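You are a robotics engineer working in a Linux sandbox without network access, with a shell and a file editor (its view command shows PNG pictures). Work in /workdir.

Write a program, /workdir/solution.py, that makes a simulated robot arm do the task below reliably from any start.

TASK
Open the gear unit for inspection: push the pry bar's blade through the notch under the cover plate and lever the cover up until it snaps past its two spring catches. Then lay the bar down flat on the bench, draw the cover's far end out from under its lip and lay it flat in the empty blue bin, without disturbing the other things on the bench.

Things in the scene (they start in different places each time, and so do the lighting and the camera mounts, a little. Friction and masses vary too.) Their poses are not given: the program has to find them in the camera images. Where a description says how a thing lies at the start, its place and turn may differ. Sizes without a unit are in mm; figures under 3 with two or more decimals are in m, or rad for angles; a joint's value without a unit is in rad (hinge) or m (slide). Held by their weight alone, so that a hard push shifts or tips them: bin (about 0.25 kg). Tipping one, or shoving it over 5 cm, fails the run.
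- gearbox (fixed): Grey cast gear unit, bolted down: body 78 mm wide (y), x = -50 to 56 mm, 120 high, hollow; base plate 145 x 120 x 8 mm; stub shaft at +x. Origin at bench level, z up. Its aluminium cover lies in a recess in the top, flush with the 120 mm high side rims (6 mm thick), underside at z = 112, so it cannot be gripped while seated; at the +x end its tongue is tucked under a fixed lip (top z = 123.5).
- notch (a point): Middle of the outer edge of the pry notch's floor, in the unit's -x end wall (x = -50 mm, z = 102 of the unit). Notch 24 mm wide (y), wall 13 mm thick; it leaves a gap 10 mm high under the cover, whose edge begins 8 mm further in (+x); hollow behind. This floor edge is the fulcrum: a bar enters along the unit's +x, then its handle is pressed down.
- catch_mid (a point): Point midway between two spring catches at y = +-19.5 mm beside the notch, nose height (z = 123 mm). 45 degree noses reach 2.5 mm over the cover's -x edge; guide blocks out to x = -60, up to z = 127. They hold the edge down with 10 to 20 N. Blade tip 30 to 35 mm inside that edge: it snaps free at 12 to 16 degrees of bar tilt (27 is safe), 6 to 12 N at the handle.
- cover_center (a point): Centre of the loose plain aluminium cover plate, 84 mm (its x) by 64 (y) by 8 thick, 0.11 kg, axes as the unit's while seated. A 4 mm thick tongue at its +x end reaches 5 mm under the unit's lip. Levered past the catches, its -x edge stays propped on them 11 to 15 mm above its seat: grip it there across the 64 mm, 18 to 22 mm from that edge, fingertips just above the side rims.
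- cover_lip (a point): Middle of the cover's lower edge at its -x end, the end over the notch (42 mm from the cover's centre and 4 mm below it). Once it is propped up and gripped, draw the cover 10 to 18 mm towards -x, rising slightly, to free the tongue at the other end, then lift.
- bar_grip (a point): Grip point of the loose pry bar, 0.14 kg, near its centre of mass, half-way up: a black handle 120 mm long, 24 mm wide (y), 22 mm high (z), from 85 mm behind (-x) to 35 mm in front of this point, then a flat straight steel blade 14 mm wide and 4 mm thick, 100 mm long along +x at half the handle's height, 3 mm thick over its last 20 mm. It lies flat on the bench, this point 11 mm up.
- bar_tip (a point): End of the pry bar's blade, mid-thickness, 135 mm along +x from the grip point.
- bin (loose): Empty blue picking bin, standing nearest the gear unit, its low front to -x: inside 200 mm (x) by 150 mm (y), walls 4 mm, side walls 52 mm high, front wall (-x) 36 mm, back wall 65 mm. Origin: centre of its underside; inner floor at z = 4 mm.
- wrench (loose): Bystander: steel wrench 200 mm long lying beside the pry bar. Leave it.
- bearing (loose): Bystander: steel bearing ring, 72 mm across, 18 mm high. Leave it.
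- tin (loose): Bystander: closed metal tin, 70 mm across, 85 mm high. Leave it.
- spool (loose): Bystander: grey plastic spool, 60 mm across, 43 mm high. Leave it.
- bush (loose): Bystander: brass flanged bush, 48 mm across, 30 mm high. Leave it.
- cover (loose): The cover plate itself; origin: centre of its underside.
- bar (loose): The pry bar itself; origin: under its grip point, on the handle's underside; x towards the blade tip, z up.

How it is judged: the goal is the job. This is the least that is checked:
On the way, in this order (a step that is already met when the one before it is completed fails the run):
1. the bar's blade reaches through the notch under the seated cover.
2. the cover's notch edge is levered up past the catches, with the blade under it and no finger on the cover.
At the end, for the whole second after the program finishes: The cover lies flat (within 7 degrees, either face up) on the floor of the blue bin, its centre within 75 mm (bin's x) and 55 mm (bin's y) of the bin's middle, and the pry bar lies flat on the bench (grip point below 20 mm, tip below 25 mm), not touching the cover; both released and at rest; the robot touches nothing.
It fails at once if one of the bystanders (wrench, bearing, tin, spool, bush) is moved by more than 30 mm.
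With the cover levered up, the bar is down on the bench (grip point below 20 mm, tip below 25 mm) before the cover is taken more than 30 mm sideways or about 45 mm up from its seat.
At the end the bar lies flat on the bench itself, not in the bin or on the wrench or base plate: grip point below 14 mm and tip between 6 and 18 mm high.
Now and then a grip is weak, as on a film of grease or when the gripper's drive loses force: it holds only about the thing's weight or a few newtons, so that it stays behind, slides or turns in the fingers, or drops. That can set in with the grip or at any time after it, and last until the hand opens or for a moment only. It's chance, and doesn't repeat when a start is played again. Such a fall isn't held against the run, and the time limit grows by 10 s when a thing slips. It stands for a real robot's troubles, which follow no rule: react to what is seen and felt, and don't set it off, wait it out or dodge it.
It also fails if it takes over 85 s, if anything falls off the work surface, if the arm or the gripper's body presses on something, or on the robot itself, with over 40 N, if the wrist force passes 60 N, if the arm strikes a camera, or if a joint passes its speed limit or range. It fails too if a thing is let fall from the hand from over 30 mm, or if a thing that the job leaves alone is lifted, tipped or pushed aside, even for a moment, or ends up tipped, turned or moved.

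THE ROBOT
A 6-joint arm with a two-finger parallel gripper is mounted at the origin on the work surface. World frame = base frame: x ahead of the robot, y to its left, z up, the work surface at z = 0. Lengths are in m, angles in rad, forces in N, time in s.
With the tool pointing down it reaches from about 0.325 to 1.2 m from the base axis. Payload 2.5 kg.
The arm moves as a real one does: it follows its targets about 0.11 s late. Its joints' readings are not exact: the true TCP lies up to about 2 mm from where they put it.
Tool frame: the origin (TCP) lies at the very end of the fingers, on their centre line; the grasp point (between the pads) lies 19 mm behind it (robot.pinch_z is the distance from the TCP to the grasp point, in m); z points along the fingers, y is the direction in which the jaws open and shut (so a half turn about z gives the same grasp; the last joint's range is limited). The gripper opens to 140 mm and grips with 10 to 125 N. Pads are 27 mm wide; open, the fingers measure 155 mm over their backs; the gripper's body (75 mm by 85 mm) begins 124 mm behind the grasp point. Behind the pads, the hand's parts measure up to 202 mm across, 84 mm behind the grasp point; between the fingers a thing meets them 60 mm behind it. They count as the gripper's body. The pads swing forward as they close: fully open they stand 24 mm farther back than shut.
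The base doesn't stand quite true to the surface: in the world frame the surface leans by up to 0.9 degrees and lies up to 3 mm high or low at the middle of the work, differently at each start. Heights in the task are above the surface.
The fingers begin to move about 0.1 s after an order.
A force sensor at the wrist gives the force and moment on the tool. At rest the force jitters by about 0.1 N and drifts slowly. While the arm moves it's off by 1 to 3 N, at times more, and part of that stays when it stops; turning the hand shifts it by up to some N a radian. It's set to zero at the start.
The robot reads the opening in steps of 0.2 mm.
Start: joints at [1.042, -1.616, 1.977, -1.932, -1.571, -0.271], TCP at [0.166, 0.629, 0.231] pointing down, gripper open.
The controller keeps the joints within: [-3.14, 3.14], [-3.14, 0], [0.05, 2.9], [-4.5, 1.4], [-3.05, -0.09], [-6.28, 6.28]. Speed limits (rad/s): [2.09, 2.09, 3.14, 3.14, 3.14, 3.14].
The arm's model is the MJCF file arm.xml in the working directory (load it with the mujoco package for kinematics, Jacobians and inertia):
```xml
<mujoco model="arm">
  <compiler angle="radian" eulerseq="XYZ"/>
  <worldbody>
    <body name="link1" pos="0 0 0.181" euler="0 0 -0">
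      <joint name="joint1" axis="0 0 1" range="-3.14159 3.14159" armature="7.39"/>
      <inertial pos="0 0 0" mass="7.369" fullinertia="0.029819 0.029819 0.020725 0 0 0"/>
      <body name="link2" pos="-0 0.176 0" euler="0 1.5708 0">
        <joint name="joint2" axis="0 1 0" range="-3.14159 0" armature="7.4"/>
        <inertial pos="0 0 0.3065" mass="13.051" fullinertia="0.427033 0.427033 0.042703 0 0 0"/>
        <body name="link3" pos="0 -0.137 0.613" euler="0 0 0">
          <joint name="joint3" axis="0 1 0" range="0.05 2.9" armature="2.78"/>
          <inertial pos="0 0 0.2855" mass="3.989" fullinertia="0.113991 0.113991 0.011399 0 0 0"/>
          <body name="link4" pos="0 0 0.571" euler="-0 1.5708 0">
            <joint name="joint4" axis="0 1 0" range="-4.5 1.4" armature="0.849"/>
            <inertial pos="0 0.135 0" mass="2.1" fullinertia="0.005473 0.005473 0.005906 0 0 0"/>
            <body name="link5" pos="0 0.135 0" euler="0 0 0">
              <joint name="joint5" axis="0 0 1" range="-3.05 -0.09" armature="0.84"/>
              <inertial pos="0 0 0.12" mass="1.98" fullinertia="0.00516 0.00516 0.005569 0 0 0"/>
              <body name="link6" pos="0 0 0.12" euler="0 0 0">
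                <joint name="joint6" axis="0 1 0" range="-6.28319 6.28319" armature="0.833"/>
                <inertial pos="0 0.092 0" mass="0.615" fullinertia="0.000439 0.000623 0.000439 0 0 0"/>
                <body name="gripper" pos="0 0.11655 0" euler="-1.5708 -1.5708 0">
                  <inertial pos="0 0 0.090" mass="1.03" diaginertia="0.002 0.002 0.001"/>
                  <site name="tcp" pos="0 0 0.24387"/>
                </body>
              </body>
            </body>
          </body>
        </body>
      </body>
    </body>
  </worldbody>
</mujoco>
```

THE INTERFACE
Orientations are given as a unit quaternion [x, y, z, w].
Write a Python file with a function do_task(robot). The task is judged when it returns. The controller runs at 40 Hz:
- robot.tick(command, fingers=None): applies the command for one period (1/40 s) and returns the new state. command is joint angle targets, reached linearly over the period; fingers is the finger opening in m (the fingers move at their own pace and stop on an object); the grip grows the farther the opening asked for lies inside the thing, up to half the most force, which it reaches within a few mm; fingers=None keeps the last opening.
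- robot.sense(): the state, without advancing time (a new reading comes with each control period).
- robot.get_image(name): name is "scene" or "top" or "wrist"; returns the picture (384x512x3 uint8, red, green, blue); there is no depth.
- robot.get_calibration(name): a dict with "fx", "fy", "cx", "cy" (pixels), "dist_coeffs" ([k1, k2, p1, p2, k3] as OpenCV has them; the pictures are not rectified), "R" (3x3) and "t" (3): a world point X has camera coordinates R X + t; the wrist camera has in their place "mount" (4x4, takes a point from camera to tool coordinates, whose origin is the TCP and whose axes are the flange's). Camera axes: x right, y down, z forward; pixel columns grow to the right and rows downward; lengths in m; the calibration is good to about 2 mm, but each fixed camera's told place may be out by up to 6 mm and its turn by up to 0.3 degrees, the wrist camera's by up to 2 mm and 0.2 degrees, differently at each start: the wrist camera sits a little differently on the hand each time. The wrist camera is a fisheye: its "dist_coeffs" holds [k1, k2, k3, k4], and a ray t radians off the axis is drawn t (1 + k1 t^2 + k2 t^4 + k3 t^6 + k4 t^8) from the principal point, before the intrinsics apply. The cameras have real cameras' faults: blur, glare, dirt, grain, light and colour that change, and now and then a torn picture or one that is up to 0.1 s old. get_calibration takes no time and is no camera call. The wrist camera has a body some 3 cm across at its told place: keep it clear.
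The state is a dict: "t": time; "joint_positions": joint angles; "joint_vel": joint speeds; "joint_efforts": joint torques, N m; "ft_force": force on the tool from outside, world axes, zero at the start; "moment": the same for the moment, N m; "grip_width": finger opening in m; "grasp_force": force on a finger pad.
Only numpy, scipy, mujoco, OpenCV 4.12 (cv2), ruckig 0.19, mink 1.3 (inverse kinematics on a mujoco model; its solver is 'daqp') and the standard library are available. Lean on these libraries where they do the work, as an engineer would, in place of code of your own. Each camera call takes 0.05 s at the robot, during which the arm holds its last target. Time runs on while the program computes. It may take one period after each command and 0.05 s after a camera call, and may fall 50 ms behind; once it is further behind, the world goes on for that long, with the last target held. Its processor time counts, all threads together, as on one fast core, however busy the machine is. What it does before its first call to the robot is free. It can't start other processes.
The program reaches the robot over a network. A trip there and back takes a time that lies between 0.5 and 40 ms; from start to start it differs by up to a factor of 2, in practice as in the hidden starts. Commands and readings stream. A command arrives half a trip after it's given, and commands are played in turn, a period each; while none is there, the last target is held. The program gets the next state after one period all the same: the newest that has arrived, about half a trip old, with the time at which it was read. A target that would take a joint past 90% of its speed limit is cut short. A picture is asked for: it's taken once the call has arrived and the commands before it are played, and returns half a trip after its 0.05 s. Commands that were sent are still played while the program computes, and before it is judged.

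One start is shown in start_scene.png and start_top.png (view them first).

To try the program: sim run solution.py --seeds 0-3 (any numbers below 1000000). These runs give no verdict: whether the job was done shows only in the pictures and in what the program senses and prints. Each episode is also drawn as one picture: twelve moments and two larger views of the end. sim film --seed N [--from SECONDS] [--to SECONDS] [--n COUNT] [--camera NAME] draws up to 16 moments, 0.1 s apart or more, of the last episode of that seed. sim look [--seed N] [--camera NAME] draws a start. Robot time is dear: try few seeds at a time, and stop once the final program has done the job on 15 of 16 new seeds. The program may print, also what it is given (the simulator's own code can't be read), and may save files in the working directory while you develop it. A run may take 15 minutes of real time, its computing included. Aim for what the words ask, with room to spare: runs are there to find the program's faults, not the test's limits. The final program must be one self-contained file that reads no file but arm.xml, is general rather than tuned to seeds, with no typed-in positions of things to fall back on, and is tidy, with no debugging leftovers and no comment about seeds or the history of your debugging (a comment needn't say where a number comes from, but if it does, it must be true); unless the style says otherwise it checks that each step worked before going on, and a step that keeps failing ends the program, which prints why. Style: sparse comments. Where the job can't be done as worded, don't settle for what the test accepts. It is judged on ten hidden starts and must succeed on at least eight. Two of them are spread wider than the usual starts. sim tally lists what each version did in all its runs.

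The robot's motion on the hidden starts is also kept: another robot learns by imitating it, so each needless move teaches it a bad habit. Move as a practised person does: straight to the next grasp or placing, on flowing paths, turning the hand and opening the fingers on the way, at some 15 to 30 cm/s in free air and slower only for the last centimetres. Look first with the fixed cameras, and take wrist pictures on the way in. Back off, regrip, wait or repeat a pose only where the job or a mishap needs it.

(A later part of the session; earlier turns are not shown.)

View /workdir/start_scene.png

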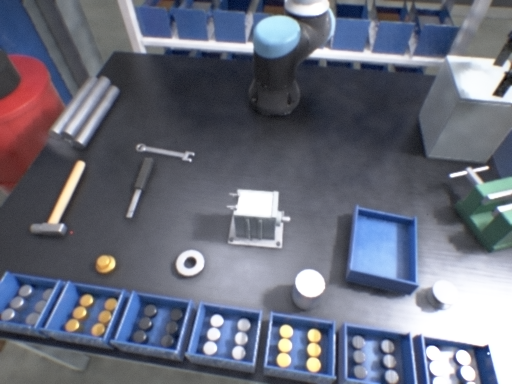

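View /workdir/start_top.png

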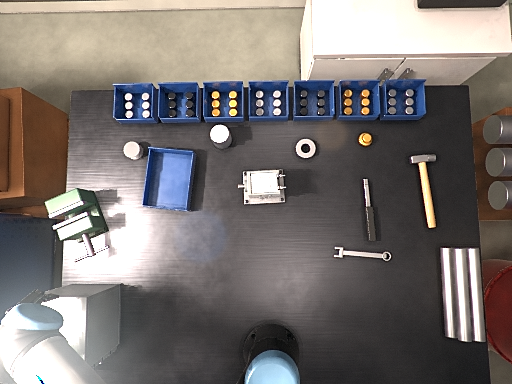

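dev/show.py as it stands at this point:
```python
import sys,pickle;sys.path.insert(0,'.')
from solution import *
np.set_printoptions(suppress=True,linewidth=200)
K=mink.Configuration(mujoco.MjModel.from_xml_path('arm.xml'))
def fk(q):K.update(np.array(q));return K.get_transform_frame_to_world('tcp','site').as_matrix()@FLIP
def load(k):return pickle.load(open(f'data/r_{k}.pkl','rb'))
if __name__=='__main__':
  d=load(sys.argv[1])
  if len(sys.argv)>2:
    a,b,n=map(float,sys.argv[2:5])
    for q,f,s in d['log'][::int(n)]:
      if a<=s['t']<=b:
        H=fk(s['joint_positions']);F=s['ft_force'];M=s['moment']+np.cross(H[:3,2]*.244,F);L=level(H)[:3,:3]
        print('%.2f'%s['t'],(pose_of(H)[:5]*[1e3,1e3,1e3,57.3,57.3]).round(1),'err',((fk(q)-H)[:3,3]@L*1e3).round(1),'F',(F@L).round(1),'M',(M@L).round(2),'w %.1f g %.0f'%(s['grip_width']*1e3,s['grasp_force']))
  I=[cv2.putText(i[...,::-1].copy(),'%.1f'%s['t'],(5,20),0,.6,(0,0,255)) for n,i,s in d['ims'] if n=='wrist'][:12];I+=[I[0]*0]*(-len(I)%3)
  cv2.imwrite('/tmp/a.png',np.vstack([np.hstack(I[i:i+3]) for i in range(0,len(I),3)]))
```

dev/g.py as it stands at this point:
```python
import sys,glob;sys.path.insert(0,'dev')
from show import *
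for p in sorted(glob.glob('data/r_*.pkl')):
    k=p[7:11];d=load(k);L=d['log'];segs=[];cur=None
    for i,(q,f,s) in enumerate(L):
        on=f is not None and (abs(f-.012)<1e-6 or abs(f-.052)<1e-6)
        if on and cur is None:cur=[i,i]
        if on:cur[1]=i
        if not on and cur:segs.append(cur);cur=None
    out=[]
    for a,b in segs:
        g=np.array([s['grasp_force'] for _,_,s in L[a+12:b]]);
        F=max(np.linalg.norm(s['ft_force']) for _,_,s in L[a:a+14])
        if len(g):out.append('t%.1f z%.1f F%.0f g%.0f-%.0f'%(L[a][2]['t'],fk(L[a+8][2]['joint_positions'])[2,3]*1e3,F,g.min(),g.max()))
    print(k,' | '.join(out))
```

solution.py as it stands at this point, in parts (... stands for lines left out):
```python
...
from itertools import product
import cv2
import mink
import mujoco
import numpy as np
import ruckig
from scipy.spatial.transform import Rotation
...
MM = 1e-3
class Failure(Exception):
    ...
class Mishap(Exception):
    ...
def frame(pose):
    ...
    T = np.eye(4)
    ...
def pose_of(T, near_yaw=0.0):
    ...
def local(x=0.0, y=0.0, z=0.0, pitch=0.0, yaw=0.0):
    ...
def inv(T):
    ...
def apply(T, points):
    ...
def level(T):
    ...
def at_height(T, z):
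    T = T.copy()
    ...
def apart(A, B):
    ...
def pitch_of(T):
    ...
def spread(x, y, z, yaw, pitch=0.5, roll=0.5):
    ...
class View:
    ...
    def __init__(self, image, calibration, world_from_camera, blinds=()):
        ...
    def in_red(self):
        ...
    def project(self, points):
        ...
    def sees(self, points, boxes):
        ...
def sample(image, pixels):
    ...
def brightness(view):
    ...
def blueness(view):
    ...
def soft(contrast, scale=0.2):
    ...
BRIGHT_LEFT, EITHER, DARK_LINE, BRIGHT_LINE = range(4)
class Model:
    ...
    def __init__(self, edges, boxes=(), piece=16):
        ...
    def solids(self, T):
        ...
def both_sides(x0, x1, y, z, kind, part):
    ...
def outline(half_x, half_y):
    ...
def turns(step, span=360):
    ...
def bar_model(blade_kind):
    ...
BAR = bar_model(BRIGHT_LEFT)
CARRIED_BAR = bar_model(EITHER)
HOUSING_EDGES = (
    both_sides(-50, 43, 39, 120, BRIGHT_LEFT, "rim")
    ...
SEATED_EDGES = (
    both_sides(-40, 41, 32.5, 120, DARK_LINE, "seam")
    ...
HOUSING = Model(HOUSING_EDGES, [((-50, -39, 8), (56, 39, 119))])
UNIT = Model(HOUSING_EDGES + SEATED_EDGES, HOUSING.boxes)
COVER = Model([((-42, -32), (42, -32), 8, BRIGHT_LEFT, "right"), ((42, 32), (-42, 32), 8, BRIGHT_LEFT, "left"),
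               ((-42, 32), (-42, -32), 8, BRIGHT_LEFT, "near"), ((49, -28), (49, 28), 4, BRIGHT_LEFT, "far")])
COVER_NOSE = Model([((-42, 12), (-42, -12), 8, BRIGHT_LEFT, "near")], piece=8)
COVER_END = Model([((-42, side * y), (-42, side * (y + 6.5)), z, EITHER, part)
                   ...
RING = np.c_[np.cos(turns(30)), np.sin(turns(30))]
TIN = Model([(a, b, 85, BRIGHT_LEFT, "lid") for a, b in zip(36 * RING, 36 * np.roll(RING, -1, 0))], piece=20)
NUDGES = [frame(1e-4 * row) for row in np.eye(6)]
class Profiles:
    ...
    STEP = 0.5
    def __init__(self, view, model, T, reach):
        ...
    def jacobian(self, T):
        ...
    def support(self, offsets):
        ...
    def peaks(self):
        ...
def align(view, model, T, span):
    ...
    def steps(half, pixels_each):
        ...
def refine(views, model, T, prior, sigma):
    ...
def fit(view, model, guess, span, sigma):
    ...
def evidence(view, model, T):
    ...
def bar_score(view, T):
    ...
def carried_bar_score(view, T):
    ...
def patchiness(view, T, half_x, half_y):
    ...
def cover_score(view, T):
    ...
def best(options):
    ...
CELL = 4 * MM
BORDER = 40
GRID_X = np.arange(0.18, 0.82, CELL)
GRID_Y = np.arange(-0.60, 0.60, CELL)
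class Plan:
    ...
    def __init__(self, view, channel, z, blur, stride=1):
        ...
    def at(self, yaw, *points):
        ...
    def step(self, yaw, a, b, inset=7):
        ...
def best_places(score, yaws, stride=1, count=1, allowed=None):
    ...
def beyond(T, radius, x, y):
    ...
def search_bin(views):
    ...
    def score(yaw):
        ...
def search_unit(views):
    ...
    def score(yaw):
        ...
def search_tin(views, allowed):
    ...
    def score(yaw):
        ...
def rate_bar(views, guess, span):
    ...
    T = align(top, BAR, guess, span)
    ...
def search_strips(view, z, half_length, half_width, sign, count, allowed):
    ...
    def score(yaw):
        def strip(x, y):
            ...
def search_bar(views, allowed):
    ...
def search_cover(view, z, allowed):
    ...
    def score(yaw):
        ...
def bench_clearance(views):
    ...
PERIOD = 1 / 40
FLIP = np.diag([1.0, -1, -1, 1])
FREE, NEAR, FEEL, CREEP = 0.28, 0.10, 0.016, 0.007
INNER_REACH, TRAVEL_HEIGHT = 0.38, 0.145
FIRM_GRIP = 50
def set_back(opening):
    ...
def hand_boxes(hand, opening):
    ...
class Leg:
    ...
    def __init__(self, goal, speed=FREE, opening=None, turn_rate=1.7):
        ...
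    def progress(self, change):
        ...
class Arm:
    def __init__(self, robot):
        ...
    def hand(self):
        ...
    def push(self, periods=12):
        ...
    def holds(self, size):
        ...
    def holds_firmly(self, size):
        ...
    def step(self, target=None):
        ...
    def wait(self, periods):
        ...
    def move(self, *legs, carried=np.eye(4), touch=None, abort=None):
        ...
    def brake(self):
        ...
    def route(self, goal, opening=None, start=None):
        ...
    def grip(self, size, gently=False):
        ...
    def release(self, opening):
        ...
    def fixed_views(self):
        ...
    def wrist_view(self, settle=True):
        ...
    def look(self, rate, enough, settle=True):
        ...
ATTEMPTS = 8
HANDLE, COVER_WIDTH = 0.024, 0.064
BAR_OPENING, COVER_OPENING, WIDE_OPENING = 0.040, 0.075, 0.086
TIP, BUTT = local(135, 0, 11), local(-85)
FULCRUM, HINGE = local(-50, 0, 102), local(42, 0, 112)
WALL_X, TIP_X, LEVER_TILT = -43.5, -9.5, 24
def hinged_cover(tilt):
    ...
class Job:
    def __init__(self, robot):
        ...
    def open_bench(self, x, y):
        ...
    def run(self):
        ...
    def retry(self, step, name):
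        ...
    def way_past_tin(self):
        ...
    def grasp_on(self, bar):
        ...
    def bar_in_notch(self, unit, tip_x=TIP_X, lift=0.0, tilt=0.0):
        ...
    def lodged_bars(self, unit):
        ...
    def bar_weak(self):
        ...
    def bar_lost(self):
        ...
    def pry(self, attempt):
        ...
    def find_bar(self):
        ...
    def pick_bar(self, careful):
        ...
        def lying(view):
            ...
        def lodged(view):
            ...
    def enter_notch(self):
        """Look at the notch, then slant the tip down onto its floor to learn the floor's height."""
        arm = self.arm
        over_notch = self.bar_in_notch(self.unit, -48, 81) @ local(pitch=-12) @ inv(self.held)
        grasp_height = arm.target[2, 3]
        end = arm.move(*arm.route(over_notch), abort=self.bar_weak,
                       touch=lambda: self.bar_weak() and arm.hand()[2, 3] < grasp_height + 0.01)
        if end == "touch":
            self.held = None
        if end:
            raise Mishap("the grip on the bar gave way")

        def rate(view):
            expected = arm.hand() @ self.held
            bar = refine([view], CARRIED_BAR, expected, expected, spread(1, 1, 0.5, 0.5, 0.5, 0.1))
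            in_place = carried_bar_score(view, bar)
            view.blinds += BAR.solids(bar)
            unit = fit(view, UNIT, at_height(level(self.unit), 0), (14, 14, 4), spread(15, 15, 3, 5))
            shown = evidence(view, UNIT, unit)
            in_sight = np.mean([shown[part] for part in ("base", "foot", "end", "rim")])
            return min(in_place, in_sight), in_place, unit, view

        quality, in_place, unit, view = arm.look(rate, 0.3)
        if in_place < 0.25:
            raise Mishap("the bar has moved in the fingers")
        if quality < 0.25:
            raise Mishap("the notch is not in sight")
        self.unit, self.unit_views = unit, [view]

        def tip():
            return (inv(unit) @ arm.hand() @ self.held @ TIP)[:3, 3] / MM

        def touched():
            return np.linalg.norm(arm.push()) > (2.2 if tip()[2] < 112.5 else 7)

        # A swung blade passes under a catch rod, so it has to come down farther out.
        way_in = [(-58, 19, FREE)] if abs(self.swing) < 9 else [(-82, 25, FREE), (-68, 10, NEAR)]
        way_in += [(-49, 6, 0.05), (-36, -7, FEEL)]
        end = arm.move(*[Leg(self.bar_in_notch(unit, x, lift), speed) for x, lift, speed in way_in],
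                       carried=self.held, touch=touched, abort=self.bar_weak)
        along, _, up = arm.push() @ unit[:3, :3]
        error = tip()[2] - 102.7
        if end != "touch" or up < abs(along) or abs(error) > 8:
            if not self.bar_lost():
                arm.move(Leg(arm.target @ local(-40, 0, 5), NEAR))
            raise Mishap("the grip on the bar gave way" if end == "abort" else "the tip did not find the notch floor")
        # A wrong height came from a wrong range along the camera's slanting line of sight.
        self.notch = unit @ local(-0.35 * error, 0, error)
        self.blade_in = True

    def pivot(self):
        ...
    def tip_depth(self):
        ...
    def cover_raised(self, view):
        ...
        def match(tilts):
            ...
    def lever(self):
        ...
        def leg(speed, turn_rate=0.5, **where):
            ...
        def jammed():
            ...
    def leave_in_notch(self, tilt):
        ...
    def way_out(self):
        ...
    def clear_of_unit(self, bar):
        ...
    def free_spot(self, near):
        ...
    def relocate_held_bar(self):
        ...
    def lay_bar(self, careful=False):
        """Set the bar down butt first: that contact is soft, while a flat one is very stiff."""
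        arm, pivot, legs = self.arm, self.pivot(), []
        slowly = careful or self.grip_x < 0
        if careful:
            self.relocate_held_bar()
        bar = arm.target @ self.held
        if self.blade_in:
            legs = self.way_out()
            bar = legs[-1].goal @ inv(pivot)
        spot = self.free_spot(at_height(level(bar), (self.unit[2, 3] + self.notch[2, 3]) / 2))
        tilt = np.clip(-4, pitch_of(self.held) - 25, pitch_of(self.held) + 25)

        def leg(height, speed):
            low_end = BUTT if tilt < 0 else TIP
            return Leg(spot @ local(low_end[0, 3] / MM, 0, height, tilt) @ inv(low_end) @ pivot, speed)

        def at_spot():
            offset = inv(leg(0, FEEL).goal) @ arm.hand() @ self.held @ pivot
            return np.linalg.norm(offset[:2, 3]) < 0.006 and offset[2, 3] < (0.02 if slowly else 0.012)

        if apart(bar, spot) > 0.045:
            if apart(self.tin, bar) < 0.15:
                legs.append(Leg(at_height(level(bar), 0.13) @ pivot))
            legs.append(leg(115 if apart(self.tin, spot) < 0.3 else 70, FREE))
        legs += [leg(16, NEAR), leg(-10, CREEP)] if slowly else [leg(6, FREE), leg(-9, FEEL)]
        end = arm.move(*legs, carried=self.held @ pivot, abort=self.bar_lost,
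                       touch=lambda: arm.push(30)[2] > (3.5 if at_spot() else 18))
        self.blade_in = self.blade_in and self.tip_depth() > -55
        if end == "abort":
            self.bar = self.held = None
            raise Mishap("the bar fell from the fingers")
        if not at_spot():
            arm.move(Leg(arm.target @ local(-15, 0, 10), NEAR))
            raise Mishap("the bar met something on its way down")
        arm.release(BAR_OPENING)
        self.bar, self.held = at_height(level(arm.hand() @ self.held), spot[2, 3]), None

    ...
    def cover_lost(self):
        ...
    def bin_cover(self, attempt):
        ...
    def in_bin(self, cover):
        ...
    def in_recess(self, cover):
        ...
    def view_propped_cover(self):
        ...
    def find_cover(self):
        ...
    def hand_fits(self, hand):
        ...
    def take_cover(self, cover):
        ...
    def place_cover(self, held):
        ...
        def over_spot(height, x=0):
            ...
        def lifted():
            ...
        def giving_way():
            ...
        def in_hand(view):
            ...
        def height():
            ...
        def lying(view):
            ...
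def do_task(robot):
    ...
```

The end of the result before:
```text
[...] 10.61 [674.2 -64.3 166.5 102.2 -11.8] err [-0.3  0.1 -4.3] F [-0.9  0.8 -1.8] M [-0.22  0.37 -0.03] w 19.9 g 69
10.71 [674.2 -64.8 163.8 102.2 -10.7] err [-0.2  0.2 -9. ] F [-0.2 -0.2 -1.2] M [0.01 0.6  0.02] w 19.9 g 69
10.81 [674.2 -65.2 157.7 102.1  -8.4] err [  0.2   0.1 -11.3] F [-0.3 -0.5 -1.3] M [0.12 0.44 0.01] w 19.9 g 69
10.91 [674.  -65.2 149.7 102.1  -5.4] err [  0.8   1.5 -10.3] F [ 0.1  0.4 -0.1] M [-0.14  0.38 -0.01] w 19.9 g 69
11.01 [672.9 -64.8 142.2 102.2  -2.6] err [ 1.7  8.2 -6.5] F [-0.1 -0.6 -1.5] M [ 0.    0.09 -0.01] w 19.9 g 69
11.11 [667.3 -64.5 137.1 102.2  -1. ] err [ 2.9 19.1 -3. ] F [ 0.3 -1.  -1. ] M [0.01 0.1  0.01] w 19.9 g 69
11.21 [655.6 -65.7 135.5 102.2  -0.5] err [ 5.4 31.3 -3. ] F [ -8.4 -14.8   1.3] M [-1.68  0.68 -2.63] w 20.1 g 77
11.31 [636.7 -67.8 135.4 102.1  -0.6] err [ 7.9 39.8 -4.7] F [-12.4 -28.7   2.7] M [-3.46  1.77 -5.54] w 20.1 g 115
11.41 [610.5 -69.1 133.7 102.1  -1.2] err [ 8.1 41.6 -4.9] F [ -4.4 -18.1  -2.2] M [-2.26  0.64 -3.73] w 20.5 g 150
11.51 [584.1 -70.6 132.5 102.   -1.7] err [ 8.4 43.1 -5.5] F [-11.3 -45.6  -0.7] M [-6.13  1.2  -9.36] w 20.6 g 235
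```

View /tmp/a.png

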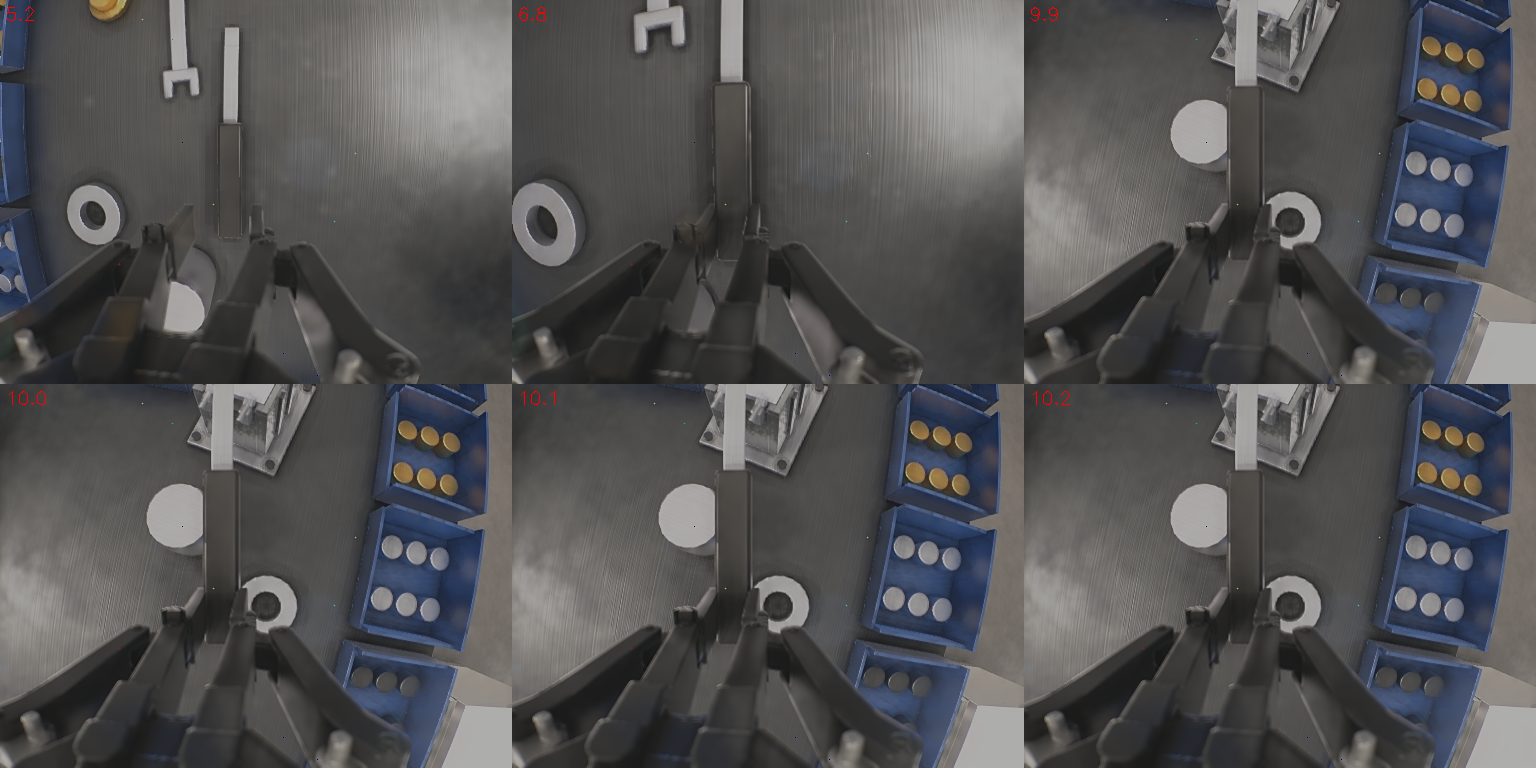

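```bash
cd /workdir && python dev/show.py c3b1 7.65 7.9 1 | cut -c1-150; cat > dev/t15.py <<'E'
import sys;sys.path.insert(0,'dev')
from show import *
d=load('c3b1');W=[(i,s) for n,i,s in d['ims'] if n=='wrist'];V=[]
for im,s in W:
    H=fk(s['joint_positions']);V.append((H,View(im,d['cal']['wrist'],H@FLIP@d['cal']['wrist']['mount'],hand_boxes(H,s['grip_width']))))
H,v=V[1];e=H@local(60,0,-5.5);held=inv(H)@fit(v,BAR,e,(2,3,1),spread(2,2,1.5,1,.4,.1));print(pose_of(held)*[1e3,1e3,1e3,57,57,57],evidence(v,CARRIED_BAR,H@held))
for H,v in V[2:4]:
    e=H@held;T=refine([v],CARRIED_BAR,e,e,spread(1,1,.5,.5,.5,.1));print(evidence(v,CARRIED_BAR,T))
    T=fit(v,CARRIED_BAR,e,(5,3,1),spread(2,2,2,1,3,.1));print(pose_of(inv(H)@T)*[1e3,1e3,1e3,57,57,57],evidence(v,CARRIED_BAR,T))
E
python dev/t15.py | sed 's/np\.[a-z_0-9]*//g'
```

```text
7.67 [553.3 -73.8 127.4 -92.9  -0.2] err [-0.8  4.6 16.9] F [-1.2  0.3  0.4] M [-0.13 -0.28  0.03] w 20.6 g 61
7.69 [553.9 -73.7 131.3 -93.7  -0.2] err [-1.   5.3 14.1] F [-0.4 -0.4  1.8] M [ 0.03 -0.06  0.02] w 20.6 g 61
7.72 [554.7 -73.7 134.8 -94.8  -0.3] err [-1.2  6.  11.5] F [-1.2 -0.7  1.7] M [-0.11 -0.36 -0.01] w 20.6 g 61
7.74 [555.5 -73.6 137.7 -96.   -0.4] err [-1.4  6.7  9.1] F [0.1 0.6 1.4] M [-0.2  -0.01  0.02] w 20.6 g 60
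7.77 [556.6 -73.5 140.2 -97.4  -0.5] err [-1.7  7.3  7.1] F [1.3 1.2 1.6] M [-0.36  0.27  0.03] w 20.6 g 58
7.79 [557.7 -73.4 142.1 -99.   -0.6] err [-2.   7.9  5.5] F [ 0.6 -0.3 -0.5] M [-0.02  0.21  0.02] w 19.9 g 69
7.82 [ 558.9  -73.3  143.7 -100.7   -0.7] err [-2.4  8.4  4.3] F [1.5 0.2 0.1] M [-0.12  0.48  0.02] w 19.9 g 69
7.84 [ 560.2  -73.2  144.9 -102.6   -0.9] err [-2.8  8.7  3.4] F [ 0.5 -1.1 -0.1] M [0.22 0.18 0.03] w 19.9 g 69
7.87 [ 561.7  -73.   145.8 -104.7   -1. ] err [-3.2  8.9  2.8] F [-0.5 -0.2 -0.8] M [-0.   -0.06  0.02] w 19.9 g 69
7.89 [ 563.2  -72.9  146.5 -106.8   -1.2] err [-3.6  9.1  2.4] F [-1.1  0.1 -2. ] M [-0.08 -0.2   0.03] w 19.9 g 69
[60.31306907 -1.62390262 -5.46570276  0.79387688 -0.03788303  0.00415346] {('blade'): (0.88400805), ('butt'): 0.0, ('handle'): (0.62789816), ('neck'): (0.825809), ('tip'): 0.0}
{('blade'): (0.62244433), ('butt'): 0.0, ('handle'): (0.69101346), ('neck'): (0.009793344), ('tip'): 0.0}
[57.50858806 -1.07205379 -6.77936912 -0.70583383  2.57020702 -0.00023848] {('blade'): (0.793496), ('butt'): 0.0, ('handle'): (0.7051113), ('neck'): (0.81738204), ('tip'): 0.0}
{('blade'): (0.620196), ('butt'): 0.0, ('handle'): (0.69184214), ('neck'): (0.012623558), ('tip'): 0.0}
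[57.51540793 -1.0758347  -6.72530598 -0.70988009  2.50532381 -0.00050557] {('blade'): (0.79216194), ('butt'): 0.0, ('handle'): (0.7052332), ('neck'): (0.81664157), ('tip'): 0.0}
```

```bash
cd /workdir && cat > dev/t15.py <<'E'
import sys,glob;sys.path.insert(0,'dev')
from show import *
for p in sorted(glob.glob('data/r_*.pkl')):
    k=p[7:11];d=load(k);V=[]
    for n,im,s in d['ims']:
        if n=='wrist':H=fk(s['joint_positions']);V.append((H,View(im,d['cal']['wrist'],H@FLIP@d['cal']['wrist']['mount'],hand_boxes(H,s['grip_width'])),s))
    i=next((i for i,(H,v,s) in enumerate(V) if -13<pitch_of(H)<-11),None)
    if i is None:continue
    H,v,_=V[i-1];held=inv(H)@fit(v,BAR,H@local(60*(k=='c3b1'),0,-5.5),(2,3,1),spread(2,2,1.5,1,.4,.1))
    H,v,_=V[i];e=H@held;T0=refine([v],CARRIED_BAR,e,e,spread(1,1,.5,.5,.5,.1));T=fit(v,CARRIED_BAR,e,(5,2,1),spread(1,1,.5,.7,2,.1))
    print(k,'score %.2f %.2f'%(carried_bar_score(v,T0),carried_bar_score(v,T)),'tip tight',((inv(e@TIP)@T0@TIP)[:3,3]*1e3).round(1),'wide',((inv(e@TIP)@T@TIP)[:3,3]*1e3).round(1))
E
python dev/t15.py
```

```text
0017 score 0.53 0.53 tip tight [-0.1  0.1  0.3] wide [-0.  -0.   2.1]
00d8 score 0.63 0.64 tip tight [-0.1  0.5  0.1] wide [-1.3 -0.1  3.9]
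03cc score 0.51 0.51 tip tight [0.3 0.2 0. ] wide [0.3 0.3 0.3]
07cf score 0.57 0.59 tip tight [-0.2  0.1 -0.1] wide [ 0.9 -0.   0.7]
26e0 score 0.63 0.64 tip tight [-0.2 -0.3  0.7] wide [-0.2 -0.4  1.6]
27c2 score 0.66 0.68 tip tight [-0.9 -0.1 -0.4] wide [-0.3  0.  -2.9]
396b score 0.69 0.76 tip tight [-0.1 -0.1 -0.5] wide [-0.4  0.3 -4.9]
4141 score 0.69 0.69 tip tight [ 0.1 -0.2 -0.3] wide [ 0.2 -0.2 -0.7]
430d score 0.15 0.18 tip tight [0.  0.6 0. ] wide [0.  1.5 1.8]
5707 score 0.65 0.65 tip tight [ 0.2 -0.   0.2] wide [ 0.2 -0.1  0.7]
5aa7 score 0.66 0.66 tip tight [-0.1  0.1  0.4] wide [-0.2  0.   1. ]
6bf5 score 0.64 0.64 tip tight [-0.1 -0.1  0.3] wide [-0.2 -0.2  0.6]
899e score 0.47 0.47 tip tight [0.9 0.3 0. ] wide [0.8 0.2 0.1]
952d score 0.51 0.51 tip tight [ 0.2 -0.  -0.2] wide [ 0.1  0.1 -2.2]
a945 score 0.63 0.63 tip tight [ 0.5  0.4 -0.5] wide [ 0.5  0.4 -1.3]
c3b1 score 0.38 0.64 tip tight [-0.  -1.6 -0.2] wide [-2.3 -3.3 -3.7]
c5a9 score 0.70 0.70 tip tight [ 0.8 -0.2 -0.6] wide [ 0.8 -0.3 -1.3]
```

```bash
cd /workdir && python - <<'E'
s=open('solution.py').read()
def rep(a,b):
    global s
    assert s.count(a)==1,(s.count(a),a)
    s=s.replace(a,b)
rep('''@ local(pitch=-12) @ inv(self.held)''','''@ local(pitch=-12) @ local(-self.grip_x) @ inv(self.held)''')
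rep('''            bar = refine([view], CARRIED_BAR, expected, expected, spread(1, 1, 0.5, 0.5, 0.5, 0.1))
''','''            bar = fit(view, CARRIED_BAR, expected, (1, 1.5, 1), spread(1, 1, 0.5, 0.7, 0.5, 0.1))
''')
rep('''            return min(in_place, in_sight), in_place, unit, view

        quality, in_place, unit, view = arm.look(rate, 0.3)
''','''            return min(in_place, in_sight), in_place, bar, unit, view

        quality, in_place, bar, unit, view = arm.look(rate, 0.3)
''')
rep('''        self.unit, self.unit_views = unit, [view]
''','''        self.unit, self.unit_views, self.held = unit, [view], inv(arm.hand()) @ bar
''')
rep('''            bar = legs[-1].goal @ inv(pivot)
        spot''','''            bar = legs[-1].goal @ inv(pivot)
        elif apart(bar @ TIP, self.unit) < 0.09:
            overhang = (inv(self.unit) @ bar @ TIP)[0, 3] / MM + 90
            bar = self.unit @ local(-overhang) @ inv(self.unit) @ bar
            legs = [Leg(bar @ pivot)]
        spot''')
rep('''            if apart(self.tin, bar) < 0.15:''','''            if apart(self.tin, bar) < 0.15 and bar[2, 3] < 0.12:''')
rep('''touch=lambda: arm.push(30)[2] > (3.5 if at_spot() else 18))''','''touch=lambda: np.linalg.norm(arm.push(30)) > 18 or arm.push(30)[2] > 3.5 and at_spot())''')
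open('solution.py','w').write(s)
E
awk 'length>120{print FILENAME": "FNR": "length}' solution.py; sim run dev/rec.py --seeds 203; python dev/g.py | grep c3b1
```

```text
seed 203: ran (28.87 s, 1.12 s of it while the program computed)
  peaks (forces smoothed over 0.04 s; joint_speed as a share of its limit): {'wrist_N': 9.96, 'joint_speed': 0.59}
  printed:
    key c3b1
    16.7 s, prying: the bar slipped and the cover is still seated
    18.1 s, prying: no firm grip on the bar
    19.8 s, prying: no firm grip on the bar
    21.3 s, prying: no firm grip on the bar
    22.9 s, prying: no firm grip on the bar
    24.4 s, prying: no firm grip on the bar
    26.0 s, prying: no firm grip on the bar
    27.6 s, prying: no firm grip on the bar
    stopped: prying went wrong 8 times
seed 203 drawn, picture: /workdir/pics/film_116_203.png
1 run
c3b1 t6.8 z6.0 F17 g61-62
```

```bash
cd /workdir && python dev/show.py c3b1 12.2 20 4 | cut -c1-150
```

View /tmp/a.png

```text
12.25 [675.8 -69.6 102.9 102.    0.5] err [ 1.5 -0.2 -1.5] F [-0.2  1.2 -1.4] M [0.   0.05 0.17] w 20.8 g 61
12.35 [675.6 -68.6 101.8 102.    0.5] err [ 1.6 -0.1 -1.5] F [-0.7  1.1 -0.6] M [ 0.08 -0.08  0.18] w 20.8 g 61
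12.45 [675.3 -67.4 100.6 102.    0.5] err [ 1.5 -0.2 -1.5] F [-0.3  0.7 -1. ] M [0.12 0.   0.17] w 20.8 g 61
12.55 [675.1 -66.3  99.5 102.    0.5] err [ 1.5 -0.2 -1.5] F [-0.1  0.8 -1.4] M [0.11 0.06 0.17] w 20.8 g 61
12.65 [674.8 -65.3  98.3 102.    0.5] err [ 1.5 -0.2 -1.5] F [-0.   0.7 -1.5] M [0.13 0.11 0.17] w 20.8 g 61
12.75 [674.7 -64.2  97.3 102.    0.5] err [ 1.6 -0.1 -1.5] F [-1.1  1.1  1.1] M [ 0.06 -0.31  0.17] w 20.8 g 61
12.85 [674.5 -63.1  96.3 102.    0.5] err [-0.8  0.   0.9] F [-0.7  1.6  1.5] M [-0.05 -0.4   0.19] w 20.8 g 61
12.95 [674.4 -63.5  96.7 102.    0.5] err [-0.1 -0.5  2.6] F [0.2 1.4 0.8] M [ 0.   -0.53  0.19] w 20.8 g 61
13.05 [674.6 -63.4  98.3 102.    0.5] err [ 1.  -0.5  2. ] F [-0.8  2.  -0.8] M [-0.06 -0.22  0.24] w 20.8 g 61
13.15 [674.7 -62.9  99.7 102.    0.5] err [ 3.3 -0.3  0.5] F [-1.4  2.1 -1. ] M [ 0.12 -0.04  0.32] w 20.8 g 61
13.25 [674.3 -60.7 100.  102.    0.5] err [ 3.7 -0.2  0.2] F [-0.8  1.5 -1.1] M [0.26 0.03 0.29] w 20.8 g 61
13.35 [673.7 -58.1 100.  102.    0.5] err [ 5.9 -0.2  0.1] F [-0.8  2.  -1.5] M [0.15 0.04 0.31] w 20.8 g 61
13.45 [672.9 -54.3  99.9 102.    0.5] err [ 9.  -0.2  0.1] F [-1.7  1.6 -1.4] M [ 0.33 -0.12  0.33] w 20.8 g 61
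13.55 [671.5 -48.3  99.8 102.    0.5] err [ 9.8 -0.2  0.1] F [-2.   1.5 -1.4] M [ 0.4  -0.24  0.34] w 20.8 g 61
13.65 [670.  -41.6  99.6 102.    0.5] err [ 7.1 -0.3 -0.6] F [-1.3  1.4 -0.6] M [ 0.44 -0.13  0.33] w 20.8 g 61
13.75 [668.9 -36.3  99.1 102.    0.3] err [ 2.2 -0.3 -4.2] F [-0.2  2.1 -0.5] M [0.28 0.02 0.35] w 20.8 g 61
13.85 [668.6 -34.4  96.3 102.1  -0.6] err [ 0.5 -0.3 -7.5] F [ 0.8  3.4 -0.8] M [0.03 0.33 0.36] w 20.8 g 61
13.95 [668.6 -33.8  91.1 102.1  -2.3] err [ 0.3 -0.4 -7.2] F [-0.3  2.  -1.2] M [ 0.29 -0.03  0.34] w 20.8 g 61
14.05 [668.6 -33.5  85.7 102.1  -4.1] err [ 0.4 -0.5 -5.6] F [-1.2  2.5 -0.3] M [ 0.12 -0.44  0.28] w 20.8 g 61
14.15 [668.7 -33.1  81.6 102.1  -5.5] err [ 0.8 -0.6 -6.2] F [-0.4  2.4  0.6] M [ 0.2  -0.28  0.31] w 20.8 g 61
14.25 [669.  -32.4  77.3 102.2  -7.2] err [ 1.1 -0.7 -7.1] F [1.4 3.4 0.1] M [-0.04  0.26  0.26] w 20.8 g 61
14.35 [669.1 -31.5  72.3 102.3  -9.1] err [ 1.3 -0.8 -7.3] F [1.8 3.  1.4] M [0.08 0.32 0.25] w 20.8 g 61
14.45 [669.4 -30.4  67.1 102.5 -11. ] err [ 1.6 -0.9 -7.2] F [0.2 2.2 2.5] M [0.27 0.05 0.29] w 20.8 g 61
14.55 [669.7 -29.   62.  102.7 -13. ] err [ 1.8 -1.  -7.2] F [2.3 2.6 4.9] M [ 0.38 -0.02  0.35] w 20.8 g 62
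14.65 [670.  -27.7  56.9 102.9 -15. ] err [ 2.2 -1.1 -7.1] F [-0.8  1.2  1.5] M [0.42 0.16 0.28] w 20.8 g 61
14.75 [670.4 -26.   51.8 103.2 -17. ] err [ 2.4 -1.2 -6.9] F [0.9 1.7 2.3] M [0.31 0.69 0.17] w 20.8 g 61
14.85 [670.8 -24.2  46.9 103.5 -18.9] err [ 2.  -1.  -5.2] F [-0.2  2.1  1.5] M [0.22 0.59 0.15] w 20.8 g 61
14.95 [671.  -22.7  43.  103.7 -20.4] err [ 1.  -0.6 -2.2] F [-2.2  2.1  0.8] M [0.2  0.24 0.17] w 20.8 g 61
15.05 [671.2 -22.   41.2 103.8 -21.2] err [ 0.3 -0.3 -0.4] F [-0.9  1.9  0.7] M [0.25 0.58 0.13] w 20.8 g 61
15.15 [671.3 -21.8  40.8 103.9 -21.3] err [ 0.2 -0.1  0. ] F [-1.   1.4  0.2] M [0.4  0.74 0.17] w 20.8 g 61
15.53 [671.4 -21.7  40.8 103.9 -21.4] err [ 0.  -0.   0.1] F [-1.2  1.5  0.1] M [0.41 0.87 0.16] w 20.8 g 61
15.62 [671.3 -21.7  40.8 103.9 -21.3] err [-1.4  0.4  2.4] F [-1.1  1.2 -0.1] M [0.42 0.75 0.16] w 20.8 g 61
15.72 [671.1 -22.6  42.1 103.8 -20.7] err [-3.8  1.   6.8] F [-0.6  1.6 -0.7] M [0.16 0.46 0.04] w 20.8 g 61
15.82 [670.8 -25.3  46.4 103.4 -18.9] err [-4.6  1.1  9. ] F [0.6 0.8 1.7] M [0.43 0.83 0.1 ] w 20.8 g 61
15.93 [670.7 -28.6  52.4 103.1 -16.5] err [-4.4  1.1  9.5] F [0.2 2.4 0.4] M [0.08 0.51 0.11] w 20.8 g 61
16.02 [670.5 -31.8  58.9 102.8 -13.9] err [-3.9  0.8  9.1] F [-0.   2.1  0. ] M [0.17 0.29 0.2 ] w 20.8 g 61
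16.12 [670.4 -34.5  65.2 102.5 -11.5] err [-2.2  0.4  5.5] F [0.4 0.7 1. ] M [0.57 0.26 0.34] w 20.8 g 61
16.23 [670.5 -36.   69.4 102.4  -9.9] err [-0.8  0.2  1.4] F [1.  1.7 0.5] M [0.41 0.28 0.36] w 20.8 g 61
16.32 [670.4 -36.5  70.6 102.4  -9.4] err [-0.4  0.   0.2] F [0.9 1.7 0.5] M [0.35 0.24 0.29] w 20.8 g 61
16.52 [670.4 -36.7  70.7 102.4  -9.3] err [-0.2 -0.1  0.1] F [0.8 1.5 0.8] M [0.32 0.21 0.26] w 20.8 g 61
16.62 [670.4 -36.7  70.7 102.4  -9.3] err [-0.1 -0.1  0.1] F [0.8 1.4 0.8] M [0.36 0.22 0.26] w 20.8 g 61
16.88 [670.5 -36.8  70.8 102.4  -9.3] err [-0. -0. -0.] F [ 0.3 -0.1 -0.1] M [ 0.2   0.45 -0.  ] w 40.0 g 0
16.98 [670.5 -36.9  70.8 102.4  -9.3] err [-0.9 -0.3 -0.3] F [ 0.3 -0.3 -0.1] M [0.22 0.45 0.  ] w 40.0 g 0
17.07 [670.8 -37.3  70.7 102.5  -9.4] err [-1.9 -0.5 -0.6] F [ 0.4 -0.1 -0.2] M [ 0.19  0.46 -0.01] w 40.0 g 0
17.18 [671.4 -38.5  70.3 102.7  -9.7] err [-2.1 -0.6 -0.7] F [ 0.6 -0.2 -0. ] M [0.2  0.53 0.  ] w 40.0 g 0
17.27 [672.2 -39.8  69.8 102.9 -10. ] err [-2.1 -0.6 -0.7] F [ 0.   0.1 -0. ] M [0.16 0.41 0.  ] w 40.0 g 0
17.38 [672.9 -41.1  69.4 103.1 -10.3] err [-2.  -0.6 -0.6] F [-0.3  0.5 -0.2] M [ 0.06  0.35 -0.03] w 40.0 g 0
17.48 [673.6 -42.4  68.9 103.3 -10.6] err [-0.8 -0.2 -0.2] F [-0.1  0.1 -0.4] M [ 0.16  0.44 -0.02] w 40.0 g 0
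17.57 [673.9 -43.1  68.7 103.4 -10.8] err [-0.1 -0.1 -0. ] F [ 0.3  0.4 -0.6] M [ 0.09  0.5  -0.04] w 40.0 g 0
17.68 [674.  -43.2  68.7 103.4 -10.8] err [ 0. -0.  0.] F [ 0.3  0.4 -0.4] M [ 0.08  0.52 -0.05] w 40.0 g 0
17.77 [674.  -43.2  68.7 103.5 -10.8] err [ 0. -0.  0.] F [ 0.3  0.2 -0.5] M [ 0.12  0.5  -0.03] w 32.0 g 0
17.88 [674.  -43.2  68.7 103.5 -10.8] err [ 0. -0.  0.] F [ 0.3  0.2 -0.4] M [ 0.13  0.5  -0.03] w 21.9 g 0
17.98 [674.  -43.2  68.7 103.5 -10.8] err [-0. -0.  0.] F [ 0.3  0.3 -0.2] M [ 0.1   0.5  -0.04] w 12.1 g 0
18.17 [674.  -43.2  68.7 103.5 -10.8] err [ 0. -0.  0.] F [ 0.5  0.2 -0.5] M [ 0.13  0.54 -0.04] w 12.1 g 0
18.27 [674.  -43.2  68.7 103.5 -10.8] err [ 0. -0. -0.] F [ 0.3  0.3 -0.4] M [ 0.08  0.49 -0.03] w 24.0 g 0
18.51 [674.  -43.2  68.7 103.5 -10.8] err [-0.3  0.4 -1.2] F [ 0.5  0.2 -0.5] M [ 0.12  0.53 -0.02] w 40.0 g 0
18.61 [673.9 -43.3  68.1 103.5 -11.1] err [-1.6  2.  -6.2] F [ 1.5 -0.3  0.2] M [ 0.18  0.66 -0.02] w 40.0 g 0
18.71 [673.1 -44.3  64.2 103.9 -12.9] err [-2.   2.6 -7.7] F [ 1.6 -0.  -0.1] M [ 0.19  0.82 -0.06] w 40.0 g 0
18.81 [671.5 -46.1  58.6 104.3 -15.2] err [-0.7  0.8 -3.5] F [-0.8  0.4 -0.6] M [ 0.28  0.57 -0.01] w 40.0 g 0
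18.91 [670.9 -47.1  55.7 104.5 -16.3] err [ 0.5 -0.3 -2.1] F [-0.9 -0.  -0.3] M [0.37 0.53 0.03] w 40.0 g 0
19.01 [671.  -46.8  54.2 104.5 -16.5] err [ 0.8 -0.4 -2.1] F [ 0.2 -0.2 -0.3] M [0.34 0.71 0.01] w 40.0 g 0
19.11 [671.1 -46.2  52.7 104.5 -16.6] err [ 0.6 -0.3 -2.1] F [ 0.4  0.3 -0.3] M [ 0.23  0.75 -0.05] w 40.0 g 0
19.21 [671.2 -45.7  51.2 104.5 -16.6] err [ 0.4 -0.2 -1.2] F [-0.   0.1 -0.4] M [0.28 0.63 0.  ] w 40.0 g 0
19.31 [671.2 -45.4  50.3 104.5 -16.6] err [ 0.  -0.1 -0.2] F [-0.2  0.1 -0.3] M [ 0.28  0.6  -0.01] w 40.0 g 0
19.41 [671.2 -45.3  50.  104.5 -16.6] err [-0. -0. -0.] F [-0.1  0.2 -0.2] M [ 0.27  0.65 -0.  ] w 40.0 g 0
19.51 [671.3 -45.3  50.  104.5 -16.6] err [-0. -0.  0.] F [ 0.   0.  -0.3] M [ 0.3   0.65 -0.01] w 34.4 g 0
19.61 [671.3 -45.3  50.  104.5 -16.6] err [-0. -0.  0.] F [-0.1 -0.1 -0.2] M [0.34 0.62 0.01] w 24.4 g 0
19.71 [671.3 -45.3  50.  104.5 -16.6] err [ 0. -0.  0.] F [-0.   0.1 -0.1] M [ 0.29  0.66 -0.01] w 12.1 g 0
19.90 [671.3 -45.3  50.  104.5 -16.6] err [-0. -0.  0.] F [-0.2  0.2 -0.1] M [ 0.27  0.61 -0.01] w 12.1 g 0
20.00 [671.3 -45.3  50.  104.5 -16.6] err [ 0.  0. -0.] F [-0.2 -0.1 -0.3] M [0.32 0.6  0.02] w 17.9 g 0
```

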